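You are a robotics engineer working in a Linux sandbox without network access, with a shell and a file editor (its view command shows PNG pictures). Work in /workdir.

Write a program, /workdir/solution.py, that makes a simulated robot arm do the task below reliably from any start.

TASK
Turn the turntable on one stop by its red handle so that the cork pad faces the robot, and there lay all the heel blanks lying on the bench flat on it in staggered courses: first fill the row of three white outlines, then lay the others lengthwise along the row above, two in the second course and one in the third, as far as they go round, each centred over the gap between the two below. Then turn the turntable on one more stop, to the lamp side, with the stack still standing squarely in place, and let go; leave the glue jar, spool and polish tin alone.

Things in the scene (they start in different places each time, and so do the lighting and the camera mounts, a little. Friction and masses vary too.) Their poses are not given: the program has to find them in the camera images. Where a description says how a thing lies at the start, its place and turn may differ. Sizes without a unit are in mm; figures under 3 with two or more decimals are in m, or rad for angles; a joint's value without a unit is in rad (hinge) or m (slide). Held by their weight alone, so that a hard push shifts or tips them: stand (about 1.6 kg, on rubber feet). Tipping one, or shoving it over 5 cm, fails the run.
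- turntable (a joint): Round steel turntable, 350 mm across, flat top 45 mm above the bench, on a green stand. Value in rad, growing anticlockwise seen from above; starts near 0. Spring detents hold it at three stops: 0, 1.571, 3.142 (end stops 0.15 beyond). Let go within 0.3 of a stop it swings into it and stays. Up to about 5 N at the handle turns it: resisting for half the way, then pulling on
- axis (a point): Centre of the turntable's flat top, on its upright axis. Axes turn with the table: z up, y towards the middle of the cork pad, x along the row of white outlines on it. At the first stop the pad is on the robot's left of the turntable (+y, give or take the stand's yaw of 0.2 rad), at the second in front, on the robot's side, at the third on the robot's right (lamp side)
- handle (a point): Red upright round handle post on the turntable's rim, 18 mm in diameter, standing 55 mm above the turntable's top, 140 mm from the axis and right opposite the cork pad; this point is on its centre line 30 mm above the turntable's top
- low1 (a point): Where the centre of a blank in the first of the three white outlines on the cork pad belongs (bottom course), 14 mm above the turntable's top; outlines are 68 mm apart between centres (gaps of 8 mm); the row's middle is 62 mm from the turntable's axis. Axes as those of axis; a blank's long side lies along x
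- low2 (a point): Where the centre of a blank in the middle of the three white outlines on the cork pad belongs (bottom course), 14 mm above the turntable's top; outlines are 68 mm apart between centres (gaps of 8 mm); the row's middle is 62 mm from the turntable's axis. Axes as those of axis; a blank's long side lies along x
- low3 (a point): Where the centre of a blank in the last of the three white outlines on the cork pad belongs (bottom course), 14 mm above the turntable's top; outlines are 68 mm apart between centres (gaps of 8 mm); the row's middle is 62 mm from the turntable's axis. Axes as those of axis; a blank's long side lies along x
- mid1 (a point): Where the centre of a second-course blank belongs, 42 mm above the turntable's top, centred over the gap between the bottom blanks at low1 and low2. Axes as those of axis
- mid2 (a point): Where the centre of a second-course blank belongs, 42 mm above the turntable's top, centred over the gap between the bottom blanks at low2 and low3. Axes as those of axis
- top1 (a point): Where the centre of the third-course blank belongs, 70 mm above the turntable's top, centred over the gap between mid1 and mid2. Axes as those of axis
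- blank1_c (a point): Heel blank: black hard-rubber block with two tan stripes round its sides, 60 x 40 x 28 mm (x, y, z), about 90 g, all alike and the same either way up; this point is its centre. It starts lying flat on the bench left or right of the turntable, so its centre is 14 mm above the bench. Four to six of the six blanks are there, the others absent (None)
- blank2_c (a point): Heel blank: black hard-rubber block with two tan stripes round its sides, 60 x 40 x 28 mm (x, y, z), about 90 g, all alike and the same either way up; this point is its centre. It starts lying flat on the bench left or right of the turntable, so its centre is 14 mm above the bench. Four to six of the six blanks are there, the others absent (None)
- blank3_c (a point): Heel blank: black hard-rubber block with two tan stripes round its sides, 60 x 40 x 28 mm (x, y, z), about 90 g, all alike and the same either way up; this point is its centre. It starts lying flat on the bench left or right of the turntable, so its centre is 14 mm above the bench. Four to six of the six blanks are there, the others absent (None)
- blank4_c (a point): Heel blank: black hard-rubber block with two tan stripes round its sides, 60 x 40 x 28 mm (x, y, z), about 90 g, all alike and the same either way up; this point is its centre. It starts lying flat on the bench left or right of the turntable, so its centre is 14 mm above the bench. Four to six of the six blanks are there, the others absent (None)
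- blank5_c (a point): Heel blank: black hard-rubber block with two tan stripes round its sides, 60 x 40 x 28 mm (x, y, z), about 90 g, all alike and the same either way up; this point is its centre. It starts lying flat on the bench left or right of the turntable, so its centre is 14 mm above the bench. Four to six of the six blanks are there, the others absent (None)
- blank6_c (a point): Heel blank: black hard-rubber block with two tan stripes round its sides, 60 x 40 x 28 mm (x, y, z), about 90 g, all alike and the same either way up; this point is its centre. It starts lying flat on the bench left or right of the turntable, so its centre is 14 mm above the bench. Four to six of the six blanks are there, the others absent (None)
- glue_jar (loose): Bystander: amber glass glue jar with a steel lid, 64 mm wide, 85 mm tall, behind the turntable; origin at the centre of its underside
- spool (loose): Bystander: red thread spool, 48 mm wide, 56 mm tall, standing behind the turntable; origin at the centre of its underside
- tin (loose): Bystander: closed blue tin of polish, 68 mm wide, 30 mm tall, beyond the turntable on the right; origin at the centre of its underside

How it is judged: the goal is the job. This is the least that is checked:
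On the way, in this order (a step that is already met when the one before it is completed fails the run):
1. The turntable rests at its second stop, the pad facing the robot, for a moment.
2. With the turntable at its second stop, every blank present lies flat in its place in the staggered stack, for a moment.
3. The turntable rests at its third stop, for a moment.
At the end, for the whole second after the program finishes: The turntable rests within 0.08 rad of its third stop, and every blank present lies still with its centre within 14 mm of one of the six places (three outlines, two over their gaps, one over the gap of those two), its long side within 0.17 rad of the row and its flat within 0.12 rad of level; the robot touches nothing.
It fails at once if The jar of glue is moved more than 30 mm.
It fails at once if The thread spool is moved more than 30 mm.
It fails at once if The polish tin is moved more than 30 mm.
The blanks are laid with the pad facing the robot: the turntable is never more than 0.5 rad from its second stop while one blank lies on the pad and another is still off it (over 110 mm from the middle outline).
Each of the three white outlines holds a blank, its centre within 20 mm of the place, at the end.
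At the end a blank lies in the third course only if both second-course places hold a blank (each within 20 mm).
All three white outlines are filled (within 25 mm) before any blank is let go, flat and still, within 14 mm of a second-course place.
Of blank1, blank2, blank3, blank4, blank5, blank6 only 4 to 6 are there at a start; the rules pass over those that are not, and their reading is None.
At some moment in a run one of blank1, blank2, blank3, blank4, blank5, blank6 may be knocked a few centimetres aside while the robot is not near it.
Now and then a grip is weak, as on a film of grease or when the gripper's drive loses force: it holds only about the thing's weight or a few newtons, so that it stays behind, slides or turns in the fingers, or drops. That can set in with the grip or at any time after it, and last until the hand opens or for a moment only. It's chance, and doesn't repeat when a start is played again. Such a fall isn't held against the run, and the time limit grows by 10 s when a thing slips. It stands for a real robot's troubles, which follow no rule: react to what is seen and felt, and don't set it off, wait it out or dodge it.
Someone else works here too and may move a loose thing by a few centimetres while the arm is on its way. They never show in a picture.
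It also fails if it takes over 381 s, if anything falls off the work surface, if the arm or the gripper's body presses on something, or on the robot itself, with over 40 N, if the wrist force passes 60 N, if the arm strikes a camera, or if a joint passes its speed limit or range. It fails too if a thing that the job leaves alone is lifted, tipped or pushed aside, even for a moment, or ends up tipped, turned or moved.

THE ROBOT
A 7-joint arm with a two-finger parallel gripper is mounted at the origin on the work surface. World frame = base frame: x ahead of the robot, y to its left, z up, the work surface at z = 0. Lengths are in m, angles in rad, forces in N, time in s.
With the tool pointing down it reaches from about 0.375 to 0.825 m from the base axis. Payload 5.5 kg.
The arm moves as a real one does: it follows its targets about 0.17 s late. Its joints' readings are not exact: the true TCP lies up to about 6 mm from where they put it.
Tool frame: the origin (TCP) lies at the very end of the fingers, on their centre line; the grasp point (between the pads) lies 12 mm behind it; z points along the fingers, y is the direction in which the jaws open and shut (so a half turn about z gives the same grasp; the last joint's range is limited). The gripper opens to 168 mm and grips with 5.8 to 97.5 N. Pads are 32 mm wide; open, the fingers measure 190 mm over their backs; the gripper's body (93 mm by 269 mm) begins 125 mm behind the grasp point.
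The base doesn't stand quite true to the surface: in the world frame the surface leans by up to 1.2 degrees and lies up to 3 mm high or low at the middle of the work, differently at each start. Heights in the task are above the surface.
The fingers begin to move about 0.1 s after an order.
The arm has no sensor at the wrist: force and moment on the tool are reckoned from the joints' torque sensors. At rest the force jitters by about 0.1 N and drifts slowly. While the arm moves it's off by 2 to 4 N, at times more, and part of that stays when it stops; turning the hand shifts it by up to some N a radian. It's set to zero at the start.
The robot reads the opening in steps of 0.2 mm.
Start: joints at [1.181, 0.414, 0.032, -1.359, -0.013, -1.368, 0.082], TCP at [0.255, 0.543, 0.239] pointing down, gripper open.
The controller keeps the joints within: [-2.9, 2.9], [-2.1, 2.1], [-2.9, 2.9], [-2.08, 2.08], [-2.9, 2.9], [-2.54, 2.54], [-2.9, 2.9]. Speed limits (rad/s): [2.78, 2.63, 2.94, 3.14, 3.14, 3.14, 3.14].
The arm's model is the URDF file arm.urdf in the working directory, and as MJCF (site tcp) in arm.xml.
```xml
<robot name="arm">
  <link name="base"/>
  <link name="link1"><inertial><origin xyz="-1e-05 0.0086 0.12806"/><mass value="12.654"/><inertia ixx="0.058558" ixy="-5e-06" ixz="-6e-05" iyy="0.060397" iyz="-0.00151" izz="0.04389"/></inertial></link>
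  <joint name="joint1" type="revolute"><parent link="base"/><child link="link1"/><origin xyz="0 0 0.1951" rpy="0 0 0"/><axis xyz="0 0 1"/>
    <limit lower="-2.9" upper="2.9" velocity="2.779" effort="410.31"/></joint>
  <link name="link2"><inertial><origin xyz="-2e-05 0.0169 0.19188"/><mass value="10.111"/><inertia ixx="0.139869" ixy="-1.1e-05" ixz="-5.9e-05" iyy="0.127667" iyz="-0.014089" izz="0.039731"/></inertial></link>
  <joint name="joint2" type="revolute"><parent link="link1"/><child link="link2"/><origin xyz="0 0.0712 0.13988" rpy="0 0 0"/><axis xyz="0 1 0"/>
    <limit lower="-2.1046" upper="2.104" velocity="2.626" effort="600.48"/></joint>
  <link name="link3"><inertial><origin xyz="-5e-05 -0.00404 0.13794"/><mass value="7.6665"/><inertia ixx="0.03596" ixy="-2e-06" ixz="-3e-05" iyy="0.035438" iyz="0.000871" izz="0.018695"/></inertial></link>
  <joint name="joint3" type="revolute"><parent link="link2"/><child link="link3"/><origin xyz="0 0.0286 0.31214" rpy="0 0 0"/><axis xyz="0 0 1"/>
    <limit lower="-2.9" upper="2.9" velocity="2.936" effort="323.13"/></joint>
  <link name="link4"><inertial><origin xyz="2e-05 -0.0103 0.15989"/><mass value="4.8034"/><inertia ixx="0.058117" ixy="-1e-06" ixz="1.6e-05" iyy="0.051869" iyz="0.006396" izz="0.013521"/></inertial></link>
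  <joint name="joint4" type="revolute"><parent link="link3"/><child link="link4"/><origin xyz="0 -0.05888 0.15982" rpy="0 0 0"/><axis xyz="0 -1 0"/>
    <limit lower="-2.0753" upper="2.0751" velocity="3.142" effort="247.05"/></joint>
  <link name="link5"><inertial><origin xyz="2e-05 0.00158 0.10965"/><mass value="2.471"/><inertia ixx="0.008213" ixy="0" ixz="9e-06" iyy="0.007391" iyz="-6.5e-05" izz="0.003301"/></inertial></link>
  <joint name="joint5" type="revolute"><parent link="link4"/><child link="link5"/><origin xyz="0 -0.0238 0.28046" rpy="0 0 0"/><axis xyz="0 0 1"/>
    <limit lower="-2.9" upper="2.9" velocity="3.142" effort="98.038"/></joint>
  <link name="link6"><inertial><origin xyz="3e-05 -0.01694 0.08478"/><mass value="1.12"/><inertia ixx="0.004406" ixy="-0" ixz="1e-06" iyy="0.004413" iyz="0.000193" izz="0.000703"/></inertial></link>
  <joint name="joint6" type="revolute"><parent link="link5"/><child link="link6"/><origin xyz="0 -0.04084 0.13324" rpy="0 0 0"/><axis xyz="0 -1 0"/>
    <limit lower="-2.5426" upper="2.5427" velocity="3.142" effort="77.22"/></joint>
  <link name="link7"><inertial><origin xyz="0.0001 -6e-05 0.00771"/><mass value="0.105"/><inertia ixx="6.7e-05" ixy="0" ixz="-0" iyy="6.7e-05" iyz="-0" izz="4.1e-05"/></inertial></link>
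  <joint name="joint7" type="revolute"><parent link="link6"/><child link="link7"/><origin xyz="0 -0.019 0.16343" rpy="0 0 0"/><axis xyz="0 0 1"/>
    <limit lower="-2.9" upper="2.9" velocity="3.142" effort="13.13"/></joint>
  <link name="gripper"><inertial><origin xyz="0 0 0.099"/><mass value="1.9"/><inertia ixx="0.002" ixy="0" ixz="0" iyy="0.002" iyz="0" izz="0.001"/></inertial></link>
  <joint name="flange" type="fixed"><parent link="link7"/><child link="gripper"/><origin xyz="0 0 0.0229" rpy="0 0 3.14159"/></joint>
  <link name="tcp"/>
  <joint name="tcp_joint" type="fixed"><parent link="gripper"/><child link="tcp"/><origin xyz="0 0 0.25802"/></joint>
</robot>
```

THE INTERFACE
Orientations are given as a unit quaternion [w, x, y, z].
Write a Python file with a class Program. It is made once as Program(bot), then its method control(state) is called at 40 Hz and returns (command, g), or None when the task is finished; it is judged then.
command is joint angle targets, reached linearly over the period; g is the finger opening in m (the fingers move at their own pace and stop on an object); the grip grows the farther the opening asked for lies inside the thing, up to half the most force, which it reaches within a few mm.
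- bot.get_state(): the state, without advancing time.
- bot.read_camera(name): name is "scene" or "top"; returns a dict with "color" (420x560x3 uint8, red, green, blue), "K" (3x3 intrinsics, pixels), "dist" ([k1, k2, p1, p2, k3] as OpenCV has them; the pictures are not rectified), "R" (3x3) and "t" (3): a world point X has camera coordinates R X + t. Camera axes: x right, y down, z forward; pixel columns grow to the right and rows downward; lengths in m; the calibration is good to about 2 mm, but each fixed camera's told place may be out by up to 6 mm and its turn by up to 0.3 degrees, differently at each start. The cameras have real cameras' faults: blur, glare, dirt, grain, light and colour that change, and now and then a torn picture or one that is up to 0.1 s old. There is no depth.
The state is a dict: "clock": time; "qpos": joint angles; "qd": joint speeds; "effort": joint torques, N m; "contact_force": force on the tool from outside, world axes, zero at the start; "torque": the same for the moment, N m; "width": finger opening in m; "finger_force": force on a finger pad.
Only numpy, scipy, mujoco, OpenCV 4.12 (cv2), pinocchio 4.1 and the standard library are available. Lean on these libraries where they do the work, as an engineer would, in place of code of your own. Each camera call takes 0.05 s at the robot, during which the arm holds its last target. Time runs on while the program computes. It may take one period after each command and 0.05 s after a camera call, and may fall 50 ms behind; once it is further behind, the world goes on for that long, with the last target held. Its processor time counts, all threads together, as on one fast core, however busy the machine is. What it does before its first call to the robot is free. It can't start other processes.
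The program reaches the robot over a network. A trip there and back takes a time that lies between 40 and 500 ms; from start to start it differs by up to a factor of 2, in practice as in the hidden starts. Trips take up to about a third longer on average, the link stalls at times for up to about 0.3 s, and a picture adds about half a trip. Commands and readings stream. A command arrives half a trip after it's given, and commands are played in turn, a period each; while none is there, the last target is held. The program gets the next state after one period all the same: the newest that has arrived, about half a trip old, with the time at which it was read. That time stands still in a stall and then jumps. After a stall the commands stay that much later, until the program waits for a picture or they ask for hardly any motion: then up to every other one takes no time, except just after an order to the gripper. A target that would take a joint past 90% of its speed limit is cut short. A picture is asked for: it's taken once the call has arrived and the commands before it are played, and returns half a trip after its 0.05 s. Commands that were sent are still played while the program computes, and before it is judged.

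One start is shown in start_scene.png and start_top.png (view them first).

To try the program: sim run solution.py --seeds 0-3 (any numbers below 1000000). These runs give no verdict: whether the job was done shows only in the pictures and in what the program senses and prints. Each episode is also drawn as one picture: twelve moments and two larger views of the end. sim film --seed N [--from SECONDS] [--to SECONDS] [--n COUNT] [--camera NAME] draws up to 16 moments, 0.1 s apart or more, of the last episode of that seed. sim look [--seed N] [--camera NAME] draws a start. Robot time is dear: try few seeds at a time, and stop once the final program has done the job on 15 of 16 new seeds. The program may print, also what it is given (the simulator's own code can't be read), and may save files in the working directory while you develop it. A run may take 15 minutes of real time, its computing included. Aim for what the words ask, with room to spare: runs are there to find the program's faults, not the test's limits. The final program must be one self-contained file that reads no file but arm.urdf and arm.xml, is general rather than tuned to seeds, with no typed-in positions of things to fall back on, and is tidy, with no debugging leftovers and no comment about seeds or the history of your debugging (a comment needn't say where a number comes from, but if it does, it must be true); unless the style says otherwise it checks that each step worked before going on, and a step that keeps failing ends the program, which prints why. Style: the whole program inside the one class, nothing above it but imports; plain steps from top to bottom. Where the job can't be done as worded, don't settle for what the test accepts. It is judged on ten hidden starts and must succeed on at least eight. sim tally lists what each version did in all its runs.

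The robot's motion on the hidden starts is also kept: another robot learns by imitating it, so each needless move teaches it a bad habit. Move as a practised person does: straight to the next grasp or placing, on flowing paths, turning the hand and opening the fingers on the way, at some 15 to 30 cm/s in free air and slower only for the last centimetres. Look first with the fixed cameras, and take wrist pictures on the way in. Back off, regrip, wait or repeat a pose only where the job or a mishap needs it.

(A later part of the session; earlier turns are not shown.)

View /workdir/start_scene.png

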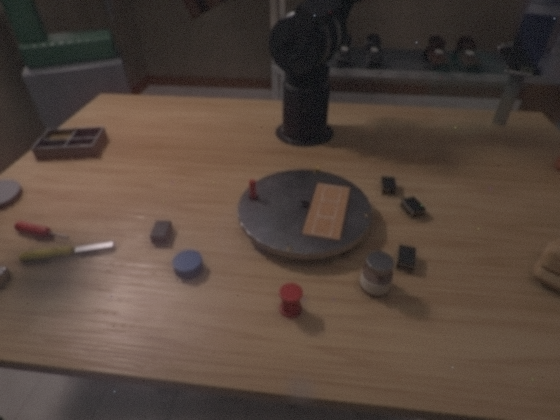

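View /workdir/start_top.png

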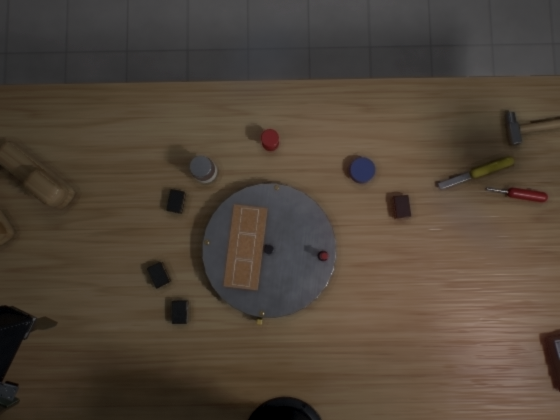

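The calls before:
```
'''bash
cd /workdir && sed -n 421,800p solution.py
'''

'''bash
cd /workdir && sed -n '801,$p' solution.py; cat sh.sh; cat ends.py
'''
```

```text
            return pose + row * shift, base
        spots = self.grid(np.arange(0.3, 0.65, 0.02), np.arange(-0.4, 0.41, 0.02), 0).reshape(-1, 3)
        spots = spots[abs(np.hypot(spots[:, 0], spots[:, 1]) - 0.55) < 0.13]
        room = np.minimum(self.gaps(spots, self.solids()).min(1), 0.09)
        spot = spots[np.argmax(room - 0.05 * np.linalg.norm(spots[:, :2] - plan.blank.pose[:2], axis=1))]
        return np.r_[spot[:2], plan.blank.pose[2]], 0.0

    def overlap(self, pose, other):
        """The share of a blank at pose that lies over or under another."""
        face = self.grid(np.linspace(-0.026, 0.026, 7), np.linspace(-0.016, 0.016, 5), 0).reshape(-1, 3)
        return (self.gaps(self.carry(pose, face), np.array([self.blank_solid(other)])) < 0).mean()

    def covered(self, blank):
        return any(other.base > blank.base and self.overlap(blank.pose, other) > 0 for other in self.blanks)

    def base_under(self, pose):
        """The height of whatever a blank seen at pose must be lying on."""
        tops = [base + self.BLANK[2] for base in {blank.base for blank in self.blanks}
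                if sum(self.overlap(pose, blank) for blank in self.blanks if blank.base == base) > 0.4]
        return max(tops + [self.TABLE_TOP if self.distance(pose, self.table) < self.TABLE_RADIUS else 0.0])

    # Solids are upright prisms on rounded rectangles: x, y, yaw, half length, half width, radius, top.

    def blank_solid(self, blank):
        length, width, height = self.size(blank)
        return (*blank.pose, length / 2, width / 2, 0, blank.base + height)

    @staticmethod
    def round_solid(centre, radius, top):
        return (centre[0], centre[1], 0, 0, 0, radius, top)

    def handle(self):
        return self.round_solid(self.carry(self.table, [[0, -self.HANDLE_ARM, 0]])[0], 0.014, self.HANDLE_TOP)

    def disc(self):
        return self.round_solid(self.table, self.TABLE_RADIUS, self.TABLE_TOP)

    def solids(self, but=None):
        pointer = self.carry(np.r_[self.table[:2], self.stops[0]], [[-0.186, 0, 0]])[0]
        return np.array([self.disc(), self.handle(), self.round_solid(pointer, 0.010, 0.052)] + self.bystanders
                        + [self.blank_solid(blank) for blank in self.blanks if blank is not but])

    @staticmethod
    def gaps(points, solids):
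        """Signed distance, seen from above, of each point from each solid."""
        dx, dy = points[:, :1] - solids[:, 0], points[:, 1:2] - solids[:, 1]
        cos, sin = np.cos(solids[:, 2]), np.sin(solids[:, 2])
        u, v = abs(cos * dx + sin * dy) - solids[:, 3], abs(cos * dy - sin * dx) - solids[:, 4]
        return np.hypot(u.clip(0), v.clip(0)) + np.minimum(np.maximum(u, v), 0) - solids[:, 5]

    # ------------------------------------------------------------------ hand and eye

    def hand_eye_rows(self, place, hand=None):
        """How far in x and y the hand must lead a seen place, per term of the hand-eye error."""
        joints = np.zeros((3, 7))
        if hand is not None:
            self.forward(self.posture(hand))
            mujoco.mj_comPos(self.model, self.data)
            mujoco.mj_jacSite(self.model, self.data, joints, None, 0)
        ray = np.r_[place[:2], self.BLANK[2]] - self.views["top"].eye
        shift = np.c_[np.eye(2), -ray[:2] / ray[2]]
        return np.c_[joints[:2], shift, shift @ np.cross(np.eye(3), ray).T]

    def lead(self, place, hand, heading):
        """The hand-eye row along a heading, followed by how far the hand did lead the place that way."""
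        along = np.array([np.cos(heading), np.sin(heading)])
        return along @ np.c_[self.hand_eye_rows(place, hand), hand[:2] - place[:2]]

    def learn(self, lead, noise=0.001):
        """One Kalman update of the hand-eye error; a measurement far off the mark is passed over."""
        row, measured = lead[:-1], lead[-1]
        surprise, spread = measured - row @ self.hand_eye, row @ self.hand_eye_doubt @ row + noise ** 2
        if surprise ** 2 < 20 * spread:
            gain = self.hand_eye_doubt @ row / spread
            self.hand_eye = self.hand_eye + gain * surprise
            self.hand_eye_doubt = self.hand_eye_doubt - np.outer(gain, row @ self.hand_eye_doubt)

    def learn_from_base(self, top):
        """The robot's round foot stands at the origin, so any offset to the side is the camera's."""
        arc = self.ring(1, 0, count=144)
        arc = arc[self.project(top, self.FOOT_RADIUS * arc - [0.012, 0, 0])[:, 1] < top.shape[0] - 1]
        edge = [(self.FOOT_RADIUS + grow) * arc + [0, 0, 0.01] for grow in (-0.003, 0.003)]
        if len(arc) >= 20:
            foot, _ = self.search(lambda poses: self.contrast(top, top.rubber, poses, *edge).mean(1),
                                  np.zeros(3), (0.016, 0.016, 0), (9, 9, 1), 5)
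            self.learn(np.r_[self.hand_eye_rows(foot)[1], -foot[1]], 0.003)

    def learn_from_blank(self, blank):
        """The jaws centre a blank between them, but along the pads it keeps the offset it was taken with."""
        origin, grasp, release = blank.moved_by
        self.learn(self.lead(blank.pose, release, release[3] + np.pi / 2))
        self.learn(self.lead(blank.pose, release, release[3]) - self.lead(origin, grasp, grasp[3]))

    def hand_at(self, place, z, yaw):
        hand = np.r_[place[:2], z, yaw]
        return hand + np.r_[self.hand_eye_rows(place, hand) @ self.hand_eye, 0, 0]

    def at_handle(self, angle):
        post = self.carry(np.r_[self.table[:2], angle], [[0, -self.HANDLE_ARM, 0]])[0]
        return self.hand_at(post, self.TABLE_TOP + 0.022, angle - np.pi / 2)

    def at_blank(self, pose, base, grip, yaw=None):
        heading = pose[2] + grip.turn
        place = pose[:2] + grip.shift * np.array([np.cos(heading), np.sin(heading)])
        return self.hand_at(place, base + self.TIP_HEIGHT, self.easy_yaw(pose, heading) if yaw is None else yaw)

    def easy_yaw(self, place, heading, was=0.0, hand=0.0):
        """Of the headings half a turn apart, the one the wrist reaches with the least turning."""
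        headings = self.wrap(heading) + np.pi * np.arange(-2, 3)
        yaws = headings - was + hand
        beyond = abs(yaws - np.arctan2(place[1], place[0])) > 2.1
        return headings[np.argmin(abs(yaws - self.pose[3]) + 100 * beyond)]

    # ------------------------------------------------------------------ motion

    def hold(self, seconds):
        for _ in range(round(seconds / self.PERIOD)):
            yield self.q, self.opening

    def set_fingers(self, opening, seconds):
        self.opening = opening
        yield from self.hold(seconds)

    def travel(self, goal, opening, descent=None, load=None):
        """Goes to goal by the lowest straight way over everything between. False if the load is lost.

        With a descent speed, the way ends straight down at that speed and slower for the last millimetres.
        """
        start, legs = self.pose, []
        if load is not None and start[2] < self.TABLE_TOP:
            # A blank under the turntable's rim is drawn out before it is lifted.
            short = 0.004 - self.blank_room(load.pose, 0, np.array([self.disc()]))
            if short > 0:
                outward = (load.pose - self.table)[:2] / self.distance(load.pose, self.table)
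                start = start + np.r_[short * outward, 0.002, 0]
                legs += [(start, self.SLOW), (start + [0, 0, 0.006, 0], self.SLOW)]
        solids, line = self.solids(), np.linspace(start, goal, 21)
        radii = np.hypot(line[:, :1], line[:, 1:2])
        line[:, :2] *= np.maximum(1, min(0.38, radii[0, 0], radii[-1, 0]) / radii)  # round the arm's own base
        tops = np.where(self.gaps(line, solids) < 0.06, solids[:, 6], 0).max(1)
        heights = np.maximum(line[:, 2], tops + (0.028 if load is None else 0.028 + self.TIP_HEIGHT))
        heights[0] = max(heights[0], min(start[2] + 0.05, goal[2]) if load is None else start[2] + 0.04)
        for i, j in itertools.combinations(range(len(line)), 2):
            heights[i:j + 1] = np.maximum(heights[i:j + 1], np.linspace(heights[i], heights[j], j - i + 1))
        line[:, 2] = heights
        legs += [(line[0], self.RISE)]
        legs += [(point, min(self.FAST, 0.13 + 3 * self.distance(point, goal))) for point in line[1:]]
        legs += [(goal, self.RISE)] if descent is None else [(goal + [0, 0, 0.006, 0], descent), (goal, self.SLOW)]
        return (yield from self.move(legs, opening, loaded=load is not None))

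    def step_aside(self, region):
        """Goes to the nearest pose from which the arm hides none of region from either camera."""
        options = [np.array([reach * np.cos(bearing), reach * np.sin(bearing), 0.15, bearing])
                   for reach in (0.46, 0.54, 0.62) for bearing in np.arange(-1.2, 1.21, 0.15)]
        for pose in sorted(options, key=lambda pose: self.distance(pose, self.pose)):
            pose[3] = self.pose[3].clip(pose[3] - 2, pose[3] + 2)
            hulls = self.arm_hulls(self.posture(pose))
            veiled = [self.sample(view, self.veil(view, hulls), region[None]) for view in self.views.values()]
            if np.isfinite(veiled).all():
                break
        yield from self.travel(pose, self.opening)
        yield from self.hold(0.1)

    def move(self, legs, opening=None, loaded=False):
        """Follows (pose, speed) legs with the corners rounded. Brakes and gives False if the load is lost."""
        corners = np.array([self.pose] + [pose for pose, _ in legs])
        change = np.diff(corners, axis=0)
        way = np.r_[0, np.cumsum(np.linalg.norm(change[:, :2], axis=1) + 1e-6)]
        swivels = np.minimum(np.interp(way, way[[0, -1]], [self.q[2], min(self.elbow, self.swivel(corners[-1]))]),
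                             np.r_[self.q[2], self.swivel(corners[1:], 0.35 * corners[1:, 2] + 0.005)])
        seconds = np.linalg.norm(change[:, :3], axis=1) / [speed for _, speed in legs]
        seconds = np.max([seconds, abs(change[:, 3]) / self.SPIN, abs(np.diff(swivels)) / self.SPIN], 0)
        times = np.r_[0, np.cumsum(seconds + 1e-6)]
        ticks = np.arange(-7, times[-1] / self.PERIOD + 9) * self.PERIOD
        path = np.column_stack([np.interp(ticks, times, column) for column in np.c_[corners, swivels].T])
        window = np.hanning(19)[1:-1]
        path = convolve1d(path, window / window.sum(), axis=0, mode="nearest")
        progress, pace, empty, self.felt = 0.0, 1.0, 0, []
        while progress < len(path) - 1 and pace > 0:
            progress += pace
            point = np.array([np.interp(progress, np.arange(len(path)), column) for column in path.T])
            self.pose, self.q = point[:4], self.inverse(point[:4], self.q, point[4])
            if (abs(self.q) > self.model.jnt_range[:, 1] - 0.005).any():
                raise RuntimeError("the arm cannot reach there")
            if opening is not None and progress >= min(22, len(path) - 1):  # once clear of what was let go
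                self.opening = opening
            yield self.q, self.opening
            if empty >= 3:
                pace -= 0.125
            elif loaded:
                empty = empty + 1 if self.state["finger_force"] < 0.05 else 0
                self.feel()
        return empty < 3

    @staticmethod
    def swivel(pose, allowance=0.0):
        """Joint 3's angle: swinging the elbow out lets the hand come closer to the base."""
        return np.clip(6.5 * (np.hypot(pose[..., 0], pose[..., 1]) + allowance - 0.495), -1.2, 0)

    def forward(self, q):
        self.data.qpos[:] = q
        mujoco.mj_kinematics(self.model, self.data)
        return self.data.site_xpos[0].copy(), self.data.site_xmat[0].reshape(3, 3).copy()

    def tool_pose(self, q):
        position, turn = self.forward(q)
        along = turn[:, 0] @ self.bench_turn
        return np.r_[(position - self.bench_origin) @ self.bench_turn, np.arctan2(along[1], along[0])]

    def posture(self, pose):
        bearing = np.arctan2(pose[1], pose[0])
        q = np.array([bearing, 0.5, 0, -1.6, 0, -1.0, bearing - pose[3]])
        for swivel in np.linspace(0, min(self.elbow, self.swivel(pose)), 4):
            q = self.inverse(pose, q, swivel)
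        return q

    def inverse(self, pose, q, swivel):
        goal = self.bench_turn @ pose[:3] + self.bench_origin
        cos, sin = np.cos(pose[3]), np.sin(pose[3])
        goal_turn = self.bench_turn @ np.array([[cos, sin, 0], [sin, -cos, 0], [0, 0, -1]])
        q, jacobian, free = q.copy(), np.zeros((6, 7)), [0, 1, 3, 4, 5, 6]
        q[2] = swivel
        for _ in range(3):
            position, turn = self.forward(q)
            mujoco.mj_comPos(self.model, self.data)
            mujoco.mj_jacSite(self.model, self.data, jacobian[:3], jacobian[3:], 0)
            error = np.r_[goal - position, cv2.Rodrigues(goal_turn @ turn.T)[0].ravel()]
            q[free] += np.linalg.solve(jacobian[:, free], error)
        return q

    # ------------------------------------------------------------------ keeping track of things

    def survey(self, gripped=None, learn=False, partly_hidden=False):
        """Brings the turntable and the blanks up to date. A change counts once a second picture bears it out.

        With learn, the handle is between the jaws and the hand-eye error is updated from where it is seen.
        """
        for _ in range(8):
            top = self.look("top")
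            if self.track_table(top, learn):
                learn = False
                steady = self.track_stack(top, gripped) and self.track_bench(top, gripped)
                if steady and not self.seek(top, partly_hidden):
                    break
        if any(blank is not gripped for blank in self.unremembered()):
            self.remember(self.look("scene"))

    def track_table(self, top, learn):
        """Refits the turntable if enough of its pad shows. True if its axis is where it was."""
        veil = top.veil + self.blank_veil(top, self.blanks, 0.005)
        pad = self.carry(self.table[None], self.sides(self.PAD, self.TABLE_TOP, 0, (0, self.ROW)))
        at_handle = self.distance(self.pose, self.handle()) < 0.03
        if np.isfinite(self.sample(top, top.veil, pad)).mean() < (0.2 if at_handle else 0.6):
            return True
        rim = [self.ring(self.TABLE_RADIUS + grow, self.TABLE_TOP) for grow in (-0.003, 0.003)]
        shifted, _ = self.search(lambda poses: np.nansum(self.contrast(top, top.grey + veil, poses, *rim), 1),
                                 self.table, (0.048, 0.048, 0), (25, 25, 1), 2)
        pose, best = self.fit_angle(top, veil, self.table, 0.14)
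        if self.distance(shifted, self.table) > 0.006:
            other, score = self.fit_angle(top, veil, shifted, 0.35)
            pose = other if score > 1.2 * best else pose
        score = self.table_score(top, veil, pose)
        pose, _ = self.search(score, pose, (0.004, 0.004, 0.02))
        steady = self.distance(pose, self.table) < 0.003
        if steady:
            pose, _ = self.search(score, self.table + [0.1, 0.1, 1] * (pose - self.table), (0, 0, 0.02), (1, 1, 9))
        self.table_moved(pose)
        if steady and learn and self.holds_handle() and self.bot.get_state()["width"] < 0.021:
            self.learn(self.lead(np.array(self.handle()), self.pose, self.table[2]))
        return steady

    def fit_angle(self, top, veil, pose, reach):
        score = self.table_score(top, veil, pose)
        return self.search(lambda poses: score(poses) - 2 * abs(poses[:, 2] - pose[2]), pose, (0, 0, reach),
                           (1, 1, 2 * round(reach / 0.015) + 1), 2)

    def holds_handle(self):
        """Whether the handle, as last seen, stands between the pads."""
        grasp = self.at_handle(self.table[2])
        along_pads = self.distance(self.pose, self.table) - self.distance(grasp, self.table)
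        return abs(along_pads) < 0.010 and self.distance(self.pose, grasp) < 0.025

    def table_moved(self, pose):
        """Takes the turntable, and the blanks on it, to be at a new pose."""
        turn = pose[2] - self.table[2]
        for blank in self.blanks:
            if blank.base > 0:
                centre = self.carry(np.r_[pose[:2], turn], [blank.pose - self.table])[0]
                blank.pose = np.r_[centre[:2], blank.pose[2] + turn]
        self.table = pose

    def in_row(self, blank):
        row = np.array([(*self.place_pose(2)[0], 0.085, 0.014, 0, 0)])
        return self.gaps(blank.pose[None], row)[0, 0] < 0

    def track_stack(self, top, gripped):
        """Follows the blanks on the turntable by their faces or the cork they cover. True if all is as it was."""
        shown = [blank for blank in self.blanks if blank.base > 0 and blank is not gripped and not blank.on_side
                 and np.isfinite(self.on_face(top, top.veil, blank)).mean() > 0.7]
        evidence = self.cover_evidence(top, shown) if shown and not self.lost else None
        if evidence is None:
            self.stack_doubted = False
            return True
        before, poses = self.stacked().keys(), {blank: blank.pose for blank in shown}
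        faces = {blank: self.find_face(top, blank) for blank in shown if not self.covered(blank)}
        gone = [blank for blank, face in faces.items() if self.has_gone(top, evidence, blank, *face)]
        # A blank that has slid away may hide a lower one, which only seems to have gone.
        gone = [blank for blank in gone if blank.base == max(other.base for other in gone)]
        if not gone:
            clear = {blank: pose for blank, (pose, score) in faces.items() if score > self.CLEAR_FACE}
            for blank, pose in clear.items():
                blank.pose = pose
            self.fit_row(top, evidence, [blank for blank in shown if self.in_row(blank) and blank not in clear])
        steady = not gone and self.stacked().keys() == before
        if steady:
            for blank in shown:
                if blank.moved_by is not None:
                    blank.pose = self.sharpen(top, top.veil, blank.pose, blank.base)
                    self.learn_from_blank(blank)
                    blank.moved_by = None
        elif self.stack_doubted:
            self.mishap("the stack has been disturbed")
            for blank in shown:
                blank.moved_by = None
            for blank in gone:
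                self.forget(blank)
        else:
            for blank in shown:
                blank.pose = poses[blank]
        self.stack_doubted = not steady and not self.stack_doubted
        return steady

    def find_face(self, top, blank):
        """The pose of the top face nearest to where a blank should lie, and its score."""
        face_score = self.face_score(top, blank.base)
        if np.isinf(face_score(blank.pose[None])[0]):
            return blank.pose, 0

        def score(poses):
            return face_score(poses) - np.minimum(np.linalg.norm((poses - blank.pose) * [50, 50, 2], axis=1), 0.7)

        pose, _ = self.search(score, blank.pose, (0.027, 0.027, 0.12), (19, 19, 3), 1)
        poses = pose + self.lattice((0.006, 0.006, 0.15), (9, 9, 9))
        scores = face_score(poses)
        pose = softmax(scores / 0.15) @ poses
        return pose, scores.max()

    def has_gone(self, top, evidence, blank, face, score):
        """Whether an uncovered blank on the turntable lies nowhere near where it did."""
        near = self.distance(face, blank.pose) < 0.013
        if score > (self.FAINT_FACE if near else self.CLEAR_FACE):
            return not near
        return self.in_row(blank) and (self.shows_gap(top, evidence, blank) or
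                                       self.distance(self.better_cover(top, evidence, blank)[1], blank.pose) > 0.013)

    def fit_row(self, top, evidence, row):
        """Shifts the blanks in the row off any cork that is seen to be bare."""
        for _ in range(4 if row else 0):
            gain, pose, blank = max((self.better_cover(top, evidence, blank) for blank in row), key=lambda fit: fit[0])
            if gain < 110e-6:
                break
            blank.pose = pose

    def cover_evidence(self, top, blanks):
        """A map that is positive where the pad is covered with rubber, negative where it is not and 0 if unclear."""
        z, row = self.TABLE_TOP, (0, self.ROW)
        maps = np.dstack([top.rubber, top.grey]) + top.veil[..., None]
        margin = self.carry(self.table[None], self.sides(self.PAD, z, -0.010, row, 20)[:40])
        cork = self.sample(top, maps + self.blank_veil(top, self.blanks, 0.003)[..., None], margin)[0]
        if np.isfinite(cork).mean() < 0.25:
            return None
        cork = np.nanpercentile(cork, 25, axis=0)
        black = np.nanmedian(np.vstack([self.on_face(top, maps, blank) for blank in blanks]), 0)
        tint = np.nanmedian(self.sample(top, top.grey + top.veil, self.ring(0.15, z, self.table)[None])) - cork[1]
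        share = (maps - cork) / np.maximum(black - cork, np.array([1.4, 0.5]) * np.clip(tint, 0.3, 0.5))
        evidence = np.minimum((share[..., 0] - 0.66) / 0.17, (share[..., 1] - 0.45) / 0.2).clip(-1, 1)
        rubber = np.float32(np.nan_to_num(share[..., 0], nan=1))
        blurred = (rubber > 0.3) & (cv2.erode(rubber, np.ones((5, 5))) < 0.2)  # bright cork bleeds over a dark edge
        evidence[blurred] = evidence[blurred].clip(0)
        evidence[evidence > 0] *= 0.5  # a deep shadow can pass for rubber
```

```text
        evidence *= tint > 0.33  # else glare has washed the cork out to the colour of the steel
        pad = self.veil(top, [self.carry(self.table, self.sides(np.array(self.PAD) - 0.008, z, 0, row, 2, 1))])
        return np.float32(np.nan_to_num(np.where(np.isnan(pad), evidence, evidence.clip(None, 0))))

    def better_cover(self, top, evidence, blank):
        """The area that a blank would explain better at a nearby pose, that pose, and the blank."""
        slits = [0, 0, 0, 0.008, 0, 0, 0]  # in shadow they pass for rubber
        others = self.veil(top, [self.hull(np.add(self.blank_solid(other), slits), 0.002, other.base)
                                 for other in self.blanks if other is not blank])
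        image = np.where(np.isnan(others), evidence.clip(None, 0), evidence)
        body = self.face(blank.base)
        body[np.indices((15, 10)).sum(0).ravel() % 2 == 0, 2] = blank.base  # its sides show as well as its top

        def score(poses):
            area = self.sample(top, image, self.carry(poses, body)).mean(1) * self.BLANK[0] * self.BLANK[1]
            return area - np.linalg.norm((poses - blank.pose) * [0.008, 0.008, 0.0002], axis=1)

        pose, best = self.search(score, blank.pose, (0.015, 0.015, 0.3), (7, 7, 5), 3)
        return best - score(blank.pose[None])[0], pose, blank

    def shows_gap(self, top, evidence, blank):
        """Whether bare cork, or the slit between two blanks, shows where a blank's face should be."""
        strips = self.on_face(top, np.dstack([top.warm, top.grey]) + top.veil[..., None], blank).reshape(15, 10, 2)
        profile = strips[1:-1, 2:-2].mean(1)
        steps = np.array([profile[2:-2] - profile[:-4], profile[2:-2] - profile[4:]])
        slit = np.nan_to_num(np.maximum(steps.min(0), -steps.max(0))).max()
        bare = (self.on_face(top, evidence, blank).reshape(15, 10)[1:-1, 1:-1] < -0.5).mean()
        return bare > 0.15 or (blank.base > self.TABLE_TOP and slit > 0.25)

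    def face(self, base):
        along, across = np.linspace(-0.028, 0.028, 15), np.linspace(-0.018, 0.018, 10)
        return self.grid(along, across, base + self.BLANK[2]).reshape(-1, 3)

    def on_face(self, view, image, blank):
        return self.sample(view, image, self.carry(blank.pose[None], self.face(blank.base)))[0]

    def track_bench(self, top, gripped=None):
        """Refits the blanks on the bench and drops those that have gone. True if all is as it was."""
        steady = True
        for blank in [blank for blank in self.blanks if blank.base == 0 and blank is not gripped and not blank.on_side]:
            pose = self.refit(top, blank)
            fits = self.outline_holds(top, blank) and (pose is None or self.distance(pose, blank.pose) < 0.003)
            if fits and pose is not None:
                blank.pose, blank.seen = pose, True
            elif not fits and blank.doubted:
                self.mishap("a blank is not where it was")
                self.forget(blank)
            blank.doubted, steady = not fits, steady and fits
        return steady

    def seek(self, top, partly_hidden):
        """Looks round each place where a blank was lost. True if that turns one up."""
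        for index, place in enumerate(self.lost):
            spots = self.grid(*(middle + np.arange(-0.2, 0.2, 0.005) for middle in place), self.BLANK[2])
            found = (self.find_on_side(top, place) or self.find_on_bench(top, self.look("scene"), spots, partly_hidden)
                     or self.find_on_table(top, place, 1.0 if partly_hidden else self.CLEAR_FACE))
            if found:
                self.blanks.append(found)
                del self.lost[index]
                return True
        return False

    def blank_veil(self, view, blanks, margin):
        return self.veil(view, [self.hull(self.blank_solid(blank), margin, blank.base) for blank in blanks])

    def bystander_veil(self, view):
        return self.veil(view, [self.hull(solid, 0.003) for solid in self.bystanders])

    def bench_veil(self, view):
        """Hides the arm and the turntable."""
        return view.veil + self.veil(view, [self.hull(self.disc(), 0.002, self.TABLE_TOP)])

    def refit(self, top, blank):
        """The blank's pose from its edges, or None if too little of them shows."""
        veil = self.bench_veil(top)
        sides_shown = (np.isfinite(self.blank_edges(top, veil, blank.pose[None], 0)[0]).sum(1) >= 5).sum()
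        if sides_shown < 3 or self.under_arm(top, blank.pose, 0.008):
            return None
        return self.sharpen(top, veil, blank.pose, 0)

    def outline_holds(self, top, blank):
        """Whether every stretch of a blank's outline that shows has rubber inside it and none outside."""
        veil = self.bench_veil(top)
        around = veil + self.blank_veil(top, [other for other in self.blanks if other is not blank], 0.004)
        inside, outside = (self.carry(blank.pose[None], self.sides(self.BLANK, self.BLANK[2], grow))
                           for grow in (-0.007, 0.008))
        steps = [self.sample(top, image + veil, inside) - self.sample(top, image + around, outside)
                 for image in (top.rubber, -top.warm)]
        steps = np.reshape(steps, (2, 4, 4, -1)).mean(3).max(0)
        if blank.faint is None:
            blank.faint = (steps < 0.15) & blank.seen
        broken = ((steps < 0.06) & ~blank.faint).any(1)
        return broken.sum() < 2  # on one side a shadow may be as dark as rubber

    def remember(self, scene):
        """Keeps how each blank on the bench looks to the scene camera, which still sees it under the hand."""
        for blank in self.unremembered():
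            patch = self.scene_patch(scene, blank, 16)[16:-16, 16:-16]
            if np.isfinite(patch).mean() > 0.4:
                blank.patch = patch

    def unremembered(self):
        return [blank for blank in self.blanks if blank.base == 0 and blank.seen and blank.patch is None]

    def scene_patch(self, scene, blank, border):
        x, y = (middle + self.PATCH_STEP * np.arange(-half - border, half + border + 1)
                for middle, half in zip(blank.pose, (19, 13)))
        veil = scene.veil + self.blank_veil(scene, [other for other in self.blanks if other is not blank], 0.003)
        patch = self.sample(scene, scene.warm + veil, self.grid(x, y, blank.base + self.BLANK[2] / 2))
        return self.blur(patch, 1) - self.blur(patch, 7)

    def sightings(self, blanks, target):
        """Each blank's shift since it was last seen: zero if it has not moved, None if that is unclear."""
        scene, border, shifts = self.look("scene"), 16, []
        for blank in blanks:
            patch = self.scene_patch(scene, blank, border)
            unveiled = np.isfinite(patch[border:-border, border:-border])
            shown = 0 if blank.patch is None else np.nansum(blank.patch[unveiled] ** 2) / np.nansum(blank.patch ** 2)
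            if shown < (0.35 if blank is target else 0.55):
                shifts.append(None if blank is target else np.zeros(3))
                continue
            match = self.correlate(patch, blank.patch)
            i, j = np.array(np.unravel_index(match[1:-1, 1:-1].argmax(), (2 * border - 1,) * 2)) + 1
            summit = np.array([i + self.peak(match[i - 1:i + 2, j]), j + self.peak(match[i, j - 1:j + 2])])
            shift = np.r_[self.PATCH_STEP * (summit - border), 0]
            slight = 0.010 if match[border, border] > match[i, j] - 0.08 else 0.005
            if np.linalg.norm(shift) < slight and match[i, j] > 0.55:
                shifts.append(np.zeros(3))
            else:
                shifts.append(shift if match[i, j] > 0.88 else None)
        return shifts

    # ------------------------------------------------------------------ finding things in the pictures

    def level_bench(self, top, scene, table):
        """Fits the bench's plane, and the scene camera's error, to how the two cameras see the wood grain."""
        step, rows, columns, reach = 0.002, 50, 40, 18
        grid = self.grid(np.arange(0.15, 0.93, step), np.arange(-0.56, 0.56, 2 * step), 0.0)
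        grain = []
        for view in (top, scene):
            flat = self.sample(view, view.bright, grid)
            fine, coarse = (cv2.GaussianBlur(flat, (0, 0), 2, sigmaY=sigma) for sigma in (1.2, 5))
            grain.append(np.clip(fine - coarse, -0.025, 0.025))
        spots, shifts = [], []
        for i in range(reach, len(grid) - rows - reach, rows // 2):
            for j in range(0, grid.shape[1] - columns + 1, columns):
                match = cv2.matchTemplate(grain[1][i - reach:i + rows + reach, j:j + columns],
                                          grain[0][i:i + rows, j:j + columns], cv2.TM_CCOEFF_NORMED).ravel()
                best = match[1:-1].argmax() + 1
                if match[best] > max(0.5, match[best - 1], match[best + 1]):
                    spots.append(grid[i + rows // 2, j + columns // 2])
                    shifts.append(step * (best - reach + self.peak(match[best - 1:best + 2])))
        if len(spots) < 12:
            return False
        shining = SimpleNamespace(**{**vars(scene), "grey": scene.bright})  # for steel that mirrors a lamp
        for view in (scene, shining):
            guess = table + [np.median(shifts), 0, 0]
            seen, score = self.search(self.table_score(view), guess, (0.016, 0.02, 0), (7, 9, 1))
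            if score > 6:
                break
        axis = [[0, 0, self.TABLE_TOP]]
        from_top = np.vstack([spots, self.carry(table, axis)])
        from_scene = np.vstack([spots + np.outer(shifts, [1, 0, 0]), self.carry(seen, axis)])
        top_rays, scene_rays = from_top - top.eye, from_scene @ scene.R.T + scene.t

        def plane(terms):
            turn, middle = cv2.Rodrigues(np.r_[terms[:2], 0])[0], np.r_[table[:2], 0]
            return turn, middle + [0, 0, terms[2]] - turn @ middle

        def land(eye, rays, turn, origin):
            eye, rays = (eye - origin) @ turn, rays @ turn
            return eye + rays * ((from_top[:, 2] - eye[2]) / rays[:, 2])[:, None]

        def misfit(terms):
            fix = cv2.Rodrigues(terms[3:6])[0]
            turn, shift = fix @ scene.R, fix @ scene.t + terms[6:]
            gap = land(-shift @ turn, scene_rays @ turn, *plane(terms)) - land(top.eye, top_rays, *plane(terms))
            gap = np.r_[gap[:, 0], gap[-1, 1]] / 0.001
            return np.r_[gap / (1 + gap ** 2) ** 0.25, terms / np.repeat([0.012, 0.002, 0.003, 0.004], [2, 1, 3, 3])]

        fit = least_squares(misfit, np.zeros(9), x_scale=0.003, ftol=1e-4)
        if (abs(fit.fun[:len(spots)]) < 1.2).mean() < 0.6:
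            return False
        self.bench_turn, self.bench_origin = plane(fit.x)
        self.scene_fix = fit.x[3:]
        return True

    def find_table(self, top):
        step = 0.005
        grid = self.grid(np.arange(0.15, 0.95, step), np.arange(-0.4, 0.4, step), self.TABLE_TOP)
        beyond = np.hypot(*np.mgrid[-40:41, -40:41]) * step - self.TABLE_RADIUS
        rim = cv2.filter2D(self.sample(top, top.grey, grid), -1, -np.sign(beyond) * (abs(beyond) < 0.02))
        score = self.table_score(top)
        centre = grid.reshape(-1, 3)[rim.argmax()] * [1, 1, 0]
        pose, _ = self.search(score, centre, (0.003, 0.003, np.pi), (3, 3, 127), 1)
        return self.search(score, pose, (0.006, 0.006, 0.05), rounds=5)[0]

    def table_score(self, view, veil=None, about=None):
        """Rates poses by the rim, the pad's edge, its outlines and the brass studs, as far as they show at about."""
        z, row = self.TABLE_TOP, (0, self.ROW)
        rim = [self.ring(self.TABLE_RADIUS + grow, z) for grow in (-0.003, 0.003)]
        pad = [self.sides(self.PAD, z, grow, row, 12) for grow in (0.003, -0.003)]
        line, *beside = (self.sides(self.OUTLINES, z, grow, row, 12) for grow in (0, -0.004, 0.004))
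        studs = np.repeat(self.ring(self.STUD_ARM, z + 0.002, count=4)[:3], 8, 0)
        flanks = studs + np.cross(studs, [0, 0, 1]) * np.resize([0.06, -0.06], (24, 1))
        cues = [(view.grey, *rim), (view.grey, *pad), (view.grey, flanks, studs),
                (view.bright, np.vstack([line, line]), np.vstack(beside))]
        shown = [slice(None) if veil is None else np.isfinite(self.contrast(view, veil, about[None], on, off)[0])
                 for _, on, off in cues]
        return lambda poses: sum(self.contrast(view, image, poses, on, off)[:, part].sum(1)
                                 for (image, on, off), part in zip(cues, shown))

    def find_bystanders(self, *views):
        """The tin is the bluest round thing off the turntable, the spool the reddest, the jar's lid the greyest."""
        tin, spool, jar = ((1, 0, 0), 0.034, 0.030), ((0, 1, 0), 0.024, 0.056), ((1, 0, 0.6), 0.032, 0.085)
        for colour, radius, height in (tin, spool, jar):
            known = [self.hull(solid, 0.008) for solid in [self.disc()] + self.bystanders]
            grid = self.grid(np.arange(self.table[0], 0.91, 0.004), np.arange(-0.42, 0.42, 0.004), height)
            beyond = np.hypot(*np.mgrid[-12:13, -12:13]) * 0.004 - radius
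            inner, outer = beyond < 0, (beyond > 0) & (beyond < 0.01)
            response = 0
            for view, weight in zip(views, (1, 0.5)):
                image = np.dstack([view.grey, view.red, view.bright]) @ np.float32(colour)
                flat = self.sample(view, image + view.veil + self.veil(view, known), grid)
                flat = np.nan_to_num(flat - np.nanmedian(flat))
                response += weight * cv2.filter2D(flat, -1, inner / inner.sum() - 0.5 * outer / outer.sum())
            self.bystanders.append(self.round_solid(grid.reshape(-1, 3)[response.argmax()], radius + 0.002, height))

    def find_on_bench(self, top, scene, grid, partly_hidden=False):
        """The most convincing blank on the bench that is not yet known, or None.

        Glare or a deep shadow may blur its outline for one camera, so both are asked.
        """
        veil = self.bench_veil(top) + self.bystander_veil(top) + self.blank_veil(top, self.blanks, 0.002)
        image = top.rubber - 0.5 * top.bright + veil
        smooth = cv2.GaussianBlur(scene.warm, (0, 0), 1.2)
        gloom = cv2.morphologyEx(smooth, cv2.MORPH_CLOSE, np.ones((41, 41))) - smooth
        gloom += self.bench_veil(scene) + self.bystander_veil(scene) + self.blank_veil(scene, self.blanks, 0)
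        flat = self.sample(top, image, grid)
        blobs = self.blur(flat, 2) - self.blur(flat, 7)
        blobs = np.nan_to_num(blobs + 0.5 * np.nan_to_num(self.blur(self.sample(scene, gloom, grid), 2)))
        peaks = (blobs == cv2.dilate(blobs, np.ones((7, 7)))) & (blobs > 0.2)
        hull = np.vstack([self.sides(self.BLANK, z, -0.003, count=4) for z in (0.003, 0.025)])

        def score(poses):
            edges = np.nan_to_num(self.blank_edges(top, image, poses, 0), nan=0.05)
            body = np.nan_to_num(self.sample(scene, gloom, self.carry(poses, hull)), nan=0.3)
< truncated lines 248-284 >
..., self.carry(poses, lines.reshape(-1, 3))).reshape(-1, 15, 5)
                ridges = across[..., [1, 1, 3, 3]] - across[..., [0, 2, 2, 4]]
                return np.nan_to_num(ridges.mean(1).min(1) + ridges.mean((1, 2)) - across[..., 2].std(1))

            fits.append((*self.search(score, pose, (0.009, 0.009, 0.09), (7, 7, 3)), base))
        pose, best, base = max(fits, key=lambda fit: fit[1])
        rubber = self.grid([-0.011, 0, 0.011], np.linspace(-0.025, 0.025, 11), base + self.ON_SIDE[2])[..., [1, 0, 2]]
        palest = self.sample(top, top.warm, self.carry(pose, rubber.reshape(-1, 3)).reshape(3, -1, 3)).mean(1).max()
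        darker = np.nanmedian(self.sample(top, top.warm + veil, spots)) - palest  # unlike a tool's blade and shadow
        return self.Blank(pose, base, on_side=True) if best > 0.7 and darker > 0.2 else None

    def find_on_table(self, top, place, least):
        """The most convincing unknown face on the turntable near a place, or None.

        A face that coincides with a known blank's counts for less: another may lie right on top of it, but seldom does.
        """
        if np.isnan(self.sample(top, top.veil, self.ring(0.06, 0.08, place)[None])).any():
            return None
        spots = self.grid(*(middle + np.arange(-0.13, 0.13, 0.003) for middle in place), self.TABLE_TOP + self.BLANK[2])
        palest = cv2.dilate(np.nan_to_num(self.sample(top, top.warm + top.veil, spots), nan=9), np.ones((7, 7))).ravel()
        spots = spots.reshape(-1, 3)[np.argsort(palest)] * [1, 1, 0]
        spots = spots[self.gaps(spots, np.array([self.disc()]))[:, 0] < 0][:1200]
        if not len(spots):
            return None
        poses = (spots[:, None] + np.outer(np.arange(20) * np.pi / 20, [0, 0, 1])).reshape(-1, 3)
        scores, fits = self.face_score(top, self.TABLE_TOP)(poses), []
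        for _ in range(12):
            pose = poses[scores.argmax()]
            scores[self.alike(poses, pose)] = -np.inf
            base = self.base_under(pose)
            pose, fit = self.search(self.face_score(top, base), pose, (0.004, 0.004, 0.1), rounds=3)
            fit -= 1.5 * any(self.alike(pose, blank.pose) for blank in self.blanks)
            fit -= 2 * any(self.alike(pose, blank.pose) and blank.base == base for blank in self.missed)
            fits.append((fit - 5 * max(0, self.distance(pose, place) - 0.06), self.Blank(pose, base)))
        best, blank = max(fits, key=lambda fit: fit[0])
        return blank if best > least else None

    def alike(self, poses, pose):
        return (self.distance(poses.T, pose) < 0.012) & (abs(self.wrap(poses[..., 2] - pose[2])) < 0.3)

    def face_score(self, top, base):
        """Rates poses by an even, dark face with an edge of any kind on each side, as black on black has."""
        maps, height = np.dstack([top.warm, top.grey]) + top.veil[..., None], base + self.BLANK[2]
        smooth = np.dstack([self.blur(maps[..., i], 1) for i in range(2)])
        table = self.grid(*(middle + np.arange(-0.12, 0.12, 0.005) for middle in self.table[:2]), self.TABLE_TOP)
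        black, steel = np.nanpercentile(self.sample(top, maps, table)[..., 0], (2, 70))
        rims = np.vstack([self.sides(self.BLANK, height, grow, count=6) for grow in (-0.003, 0.002, 0.0045)])
        middle = self.grid(np.linspace(-0.023, 0.023, 7), np.linspace(-0.013, 0.013, 3), height).reshape(-1, 3)

        def score(poses):
            rim = self.sample(top, maps, self.carry(poses, rims)).reshape(len(poses), 3, 4, 6, 2)
            steps = np.sort(abs(rim[:, 1:] - rim[:, :1]).sum(-1).max(1), -1)[..., 1:4].mean(-1)
            face = self.sample(top, smooth, self.carry(poses, middle))
            uneven = abs(face - face.mean(1, keepdims=True)).mean((1, 2))
            pale = ((face[..., 0] - black) / (steel - black) - 0.4).clip(0).mean(1)
            return np.nan_to_num(np.tanh(steps / 0.25).sum(1) - uneven / 0.04 - pale / 0.1, nan=-np.inf)
        return score

    def looks_like_blank(self, top, veil, pose, borne_out, partly_hidden):
        """Whether a face is even and stands out on all sides, greyer or darker than a shadow would.

        Less is asked of it if it is borne out by a dark body in the scene camera's picture.
        """
        height, least = self.BLANK[2], 2 if partly_hidden else 3
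        maps = np.dstack([top.rubber, top.grey, -top.warm]) + veil[..., None]
        face = self.grid(np.linspace(-0.024, 0.024, 7), np.linspace(-0.014, 0.014, 5), height).reshape(-1, 3)
        inside = self.sample(top, maps, self.carry(pose[None], face))[0]
        outside = self.sample(top, maps, self.carry(pose, self.sides(self.BLANK, height, 0.007)).reshape(4, -1, 3))
        seen = np.isfinite(outside[..., 0]).sum(1) > least
        if seen.sum() < least or np.isfinite(inside).mean() < (0.3 if partly_hidden else 0.8):
            return False
        steps = np.nanmean(inside, 0) - np.nanmean(outside[seen], 1)
        rubber, grey, dark = np.median(steps, 0)
        patchiness = np.nanmean(inside[:, 0]) - np.nanpercentile(inside[:, 0], 15)
        if borne_out and seen.all() and rubber + dark > 0.35 and patchiness < 0.5 * (rubber + dark):
            return True
        least_step, least_grey, least_dark = (0.13, 0.04, 0.35) if seen.all() else (0.25, 0.09, 0.58)
        return (steps[:, 0].min() > least_step and (grey > least_grey or dark > least_dark)
                and dark > 0.03 and patchiness < 0.05 + 0.7 * dark)

    def sharpen(self, top, veil, pose, base):
        """Fits a blank's top edges to the brightness steps, relying less on those where its side face shows."""
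        outward = self.carry(pose * [0, 0, 1], [[0, 1, 0], [0, -1, 0], [1, 0, 0], [-1, 0, 0]])[:, :2]
        side_face = (outward @ (top.eye - pose)[:2]).clip(0) * self.BLANK[2] / top.eye[2]
        weights, image = 1 / (1 + (side_face / 0.006) ** 2), veil - top.light

        def score(poses):
            return np.nan_to_num(self.blank_edges(top, image, poses, base)).mean(2).clip(0) @ weights

        return self.search(score, pose, (0.005, 0.005, 0.1))[0]

    def blank_edges(self, view, image, poses, base):
        inside, outside = (self.sides(self.BLANK, base + self.BLANK[2], grow) for grow in (-0.003, 0.003))
        return self.contrast(view, image, poses, inside, outside).reshape(len(poses), 4, -1)

    # ------------------------------------------------------------------ picture tools

    def look(self, name):
        return self.view(name, self.bot.read_camera(name))

    def view(self, name, shot):
        """A picture's camera in the bench frame, its log-colour maps, and the veil the arm draws over it."""
        turn, shift = np.array(shot["R"]), np.array(shot["t"])
        if name == "scene":
            fix = cv2.Rodrigues(self.scene_fix[:3])[0]
            turn, shift = fix @ turn, fix @ shift + self.scene_fix[3:]
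        view = SimpleNamespace(K=np.array(shot["K"]), dist=np.array(shot["dist"]), shape=shot["color"].shape[:2],
                               R=turn @ self.bench_turn, t=turn @ self.bench_origin + shift)
        view.eye = -view.t @ view.R
        colour = cv2.GaussianBlur(shot["color"].astype(np.float32), (0, 0), 0.6 if name == "top" else 0.9)
        mean, darkest = colour[::4, ::4].mean(), np.percentile(colour[::4, ::4], 0.3)
        red, green, blue = cv2.split(np.log(colour + float(max(0.15 * mean, 0.4 * mean - 2 * darkest))))
        view.bright, view.warm = (red + green + blue) / 3, (red + green) / 2
        view.grey, view.red = blue - red, red - green
        view.light = colour[..., 0] + colour[..., 1]
        view.rubber = 1.5 * view.grey - red  # dark and, unlike a shadow, not wood-coloured
        view.veil = self.veil(view, self.arm_hulls(self.q))
        self.views[name] = view
        return view

    def arm_hulls(self, q):
        """Clouds of points whose convex hulls take in the links, the gripper's body and the fingers."""
        tip, turn = self.forward(q)
        ball = np.array([p for p in itertools.product((-1, 0, 1), repeat=3) if any(p)], float)
        ball /= np.linalg.norm(ball, axis=1, keepdims=True)
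        link, axis = self.data.xpos, self.data.xaxis
        capsules = [(link[1] * [1, 1, 0], link[1], 0.125), (link[2], link[3], 0.13),
                    (link[4] - 0.12 * axis[3], link[4] + 0.02 * axis[3], 0.115), (link[4], link[5], 0.068),
                    (link[6] - 0.07 * axis[5], link[6] + 0.012 * axis[5], 0.066),
                    (link[5], link[6] - 0.06 * axis[5], 0.062), (link[6], link[7] + 0.03 * axis[6], 0.055)]
        clouds = [np.vstack([a + radius * ball, b + radius * ball]) for a, b, radius in capsules]
        jaw = self.opening / 2
        boxes = [((-0.055, 0.055), (-0.143, 0.143), (-0.26, -0.12)), ((-0.09, 0.09), (-0.03, 0.03), (-0.25, -0.15))]
        boxes += [((-0.021, 0.021), (side * (jaw - 0.004), side * (jaw + 0.022)), (-0.13, 0.005)) for side in (-1, 1)]
        clouds += [tip + np.array(list(itertools.product(*box))) @ turn.T for box in boxes]
        return [(cloud - self.bench_origin) @ self.bench_turn for cloud in clouds]

    def hull(self, solid, margin, base=0.0):
        x, y, yaw, length, width, radius, top = solid
        corners = np.array(list(itertools.product((-length, length), (-width, width), (base, top))))
        return self.carry((x, y, yaw), (corners[:, None] + self.ring(radius + margin, 0, count=32)).reshape(-1, 3))

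    def veil(self, view, clouds):
        """A picture of zeros with NaN over each cloud's hull; added to a map, it hides those parts."""
        veil = np.zeros(view.shape, np.float32)
        for cloud in clouds:
            cv2.fillConvexPoly(veil, np.int32(8 * cv2.convexHull(self.project(view, cloud))), np.nan, shift=3)
        return veil

    @staticmethod
    def project(view, points):
        local = points.astype(np.float32) @ view.R.T.astype(np.float32) + view.t.astype(np.float32)
        x, y = local[..., 0] / local[..., 2], local[..., 1] / local[..., 2]
        square = x * x + y * y
        bend = 1 + float(view.dist[0]) * square + float(view.dist[1]) * square * square
        column, row = x * bend * view.K[0, 0] + view.K[0, 2], y * bend * view.K[1, 1] + view.K[1, 2]
        return np.float32(np.stack([column, row], -1))

    def sample(self, view, image, points):
        return cv2.remap(image, self.project(view, points), None, cv2.INTER_LINEAR, borderMode=cv2.BORDER_REPLICATE)

    def contrast(self, view, image, poses, on, off):
        return self.sample(view, image, self.carry(poses, on)) - self.sample(view, image, self.carry(poses, off))

    @staticmethod
    def blur(image, sigma):
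        """A Gaussian blur that leaves out, and keeps, the veiled pixels."""
        seen = np.isfinite(image)
        total, weight = (cv2.GaussianBlur(np.float32(part), (0, 0), sigma) for part in (np.nan_to_num(image), seen))
        return np.where(seen, total / np.maximum(weight, 1e-6), np.nan)

    @staticmethod
    def correlate(image, patch):
        """Normalised correlation of a patch at each shift in an image, over the pixels that both show."""
        def slide(a, b):
            return cv2.matchTemplate(np.float32(np.nan_to_num(a)), np.float32(np.nan_to_num(b)), cv2.TM_CCORR)
        image_energy, patch_energy = slide(image ** 2, np.isfinite(patch)), slide(np.isfinite(image), patch ** 2)
        match = slide(image, patch) / np.sqrt(np.maximum(image_energy * patch_energy, 1e-9))
        return np.where(patch_energy > 0.3 * np.nansum(patch ** 2), match, 0)

    @staticmethod
    def peak(three):
        """Where the parabola through three samples peaks, from the middle one."""
        return np.clip(0.5 * (three[2] - three[0]) / max(2 * three[1] - three[0] - three[2], 1e-9), -1, 1)

    @staticmethod
    def lattice(span, counts):
        return span * np.stack(np.meshgrid(*(np.linspace(-1, 1, n) for n in counts)), -1).reshape(-1, 3)

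    def search(self, score, pose, span, counts=(5, 5, 5), rounds=4):
        """The best pose on ever finer grids about a first guess, and its score."""
        span, counts = np.array(span, float), np.array(counts)
        for _ in range(rounds):
            poses = pose + self.lattice(span, counts)
            scores = score(poses)
            pose, span, counts = poses[scores.argmax()], 1.6 * span / np.maximum(counts - 1, 1), np.minimum(counts, 5)
        return pose, scores.max()

    # ------------------------------------------------------------------ plane geometry

    @staticmethod
    def wrap(angle, period=np.pi):
        return (angle + period / 2) % period - period / 2

    @staticmethod
    def distance(a, b):
        return np.hypot(a[0] - b[0], a[1] - b[1])

    @staticmethod
    def carry(poses, points):
        """Points given in a thing's own axes, for the thing at each of poses."""
        poses, points = np.asarray(poses, float), np.asarray(points, float)
        x, y, yaw = (poses[..., i, None] for i in range(3))
        cos, sin = np.cos(yaw), np.sin(yaw)
        u, v, z = points.T
        return np.stack([x + cos * u - sin * v, y + sin * u + cos * v, z + 0 * x], -1)

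    @staticmethod
    def grid(x, y, z):
        x, y = np.meshgrid(x, y, indexing="ij")
        return np.stack([x, y, np.full_like(x, z)], -1)

    @staticmethod
    def ring(radius, z, centre=(0, 0), count=48):
        angles = np.arange(count) * 2 * np.pi / count
        return np.c_[centre[0] + radius * np.cos(angles), centre[1] + radius * np.sin(angles), np.full(count, z)]

    @staticmethod
    def sides(size, z, grow=0.0, centre=(0, 0), count=8, reach=0.8):
        """Points along a rectangle's two long and then two short sides, each side set out by grow."""
        a, b = size[0] / 2, size[1] / 2
        run, one = np.linspace(-reach, reach, count), np.ones(count)
        flat = np.vstack([np.c_[run * a, one * (b + grow)], np.c_[run * a, -one * (b + grow)],
                          np.c_[one * (a + grow), run * b], np.c_[-one * (a + grow), run * b]])
        return np.c_[flat + centre, np.full(len(flat), z)]
cut -c1-240 ${1:-o.txt} | grep -v -E ' (table|gap|sight|cand|touch|learn|face|cover|laid) ' | grep -v '^ *0.0 found' | grep -v -E 'drawn|printed:' | sed 's/(forces smoothed.*limit)//'
import cv2,glob,sys,numpy as np,os
ims=[]
for s in sys.argv[1:]:
    f=max(glob.glob(f'pics/film_*_{s}.png'),key=os.path.getmtime); a=cv2.imread(f); top,sc=a[675:,:600],a[675:,600:]
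    def z(im,box,k):
        c=im[box[1]:box[3],box[0]:box[2]].astype('f'); return cv2.resize((255*(c/np.percentile(c,98))**.7).clip(0,255).astype('uint8'),None,fx=k,fy=k,interpolation=cv2.INTER_CUBIC)
    t=z(top,(285,160,405,320),3); u=z(sc,(200,140,320,260),3); im=np.vstack([t,u]); cv2.putText(im,s,(4,22),0,.8,(0,255,255),2); ims.append(im)
n=4
while len(ims)%n: ims.append(ims[0]*0)
cv2.imwrite('a.png',np.vstack([np.hstack(ims[i:i+n]) for i in range(0,min(8,len(ims)),n)]))
if len(ims)>8: cv2.imwrite('b.png',np.vstack([np.hstack(ims[i:i+n]) for i in range(8,len(ims),n)]))
```

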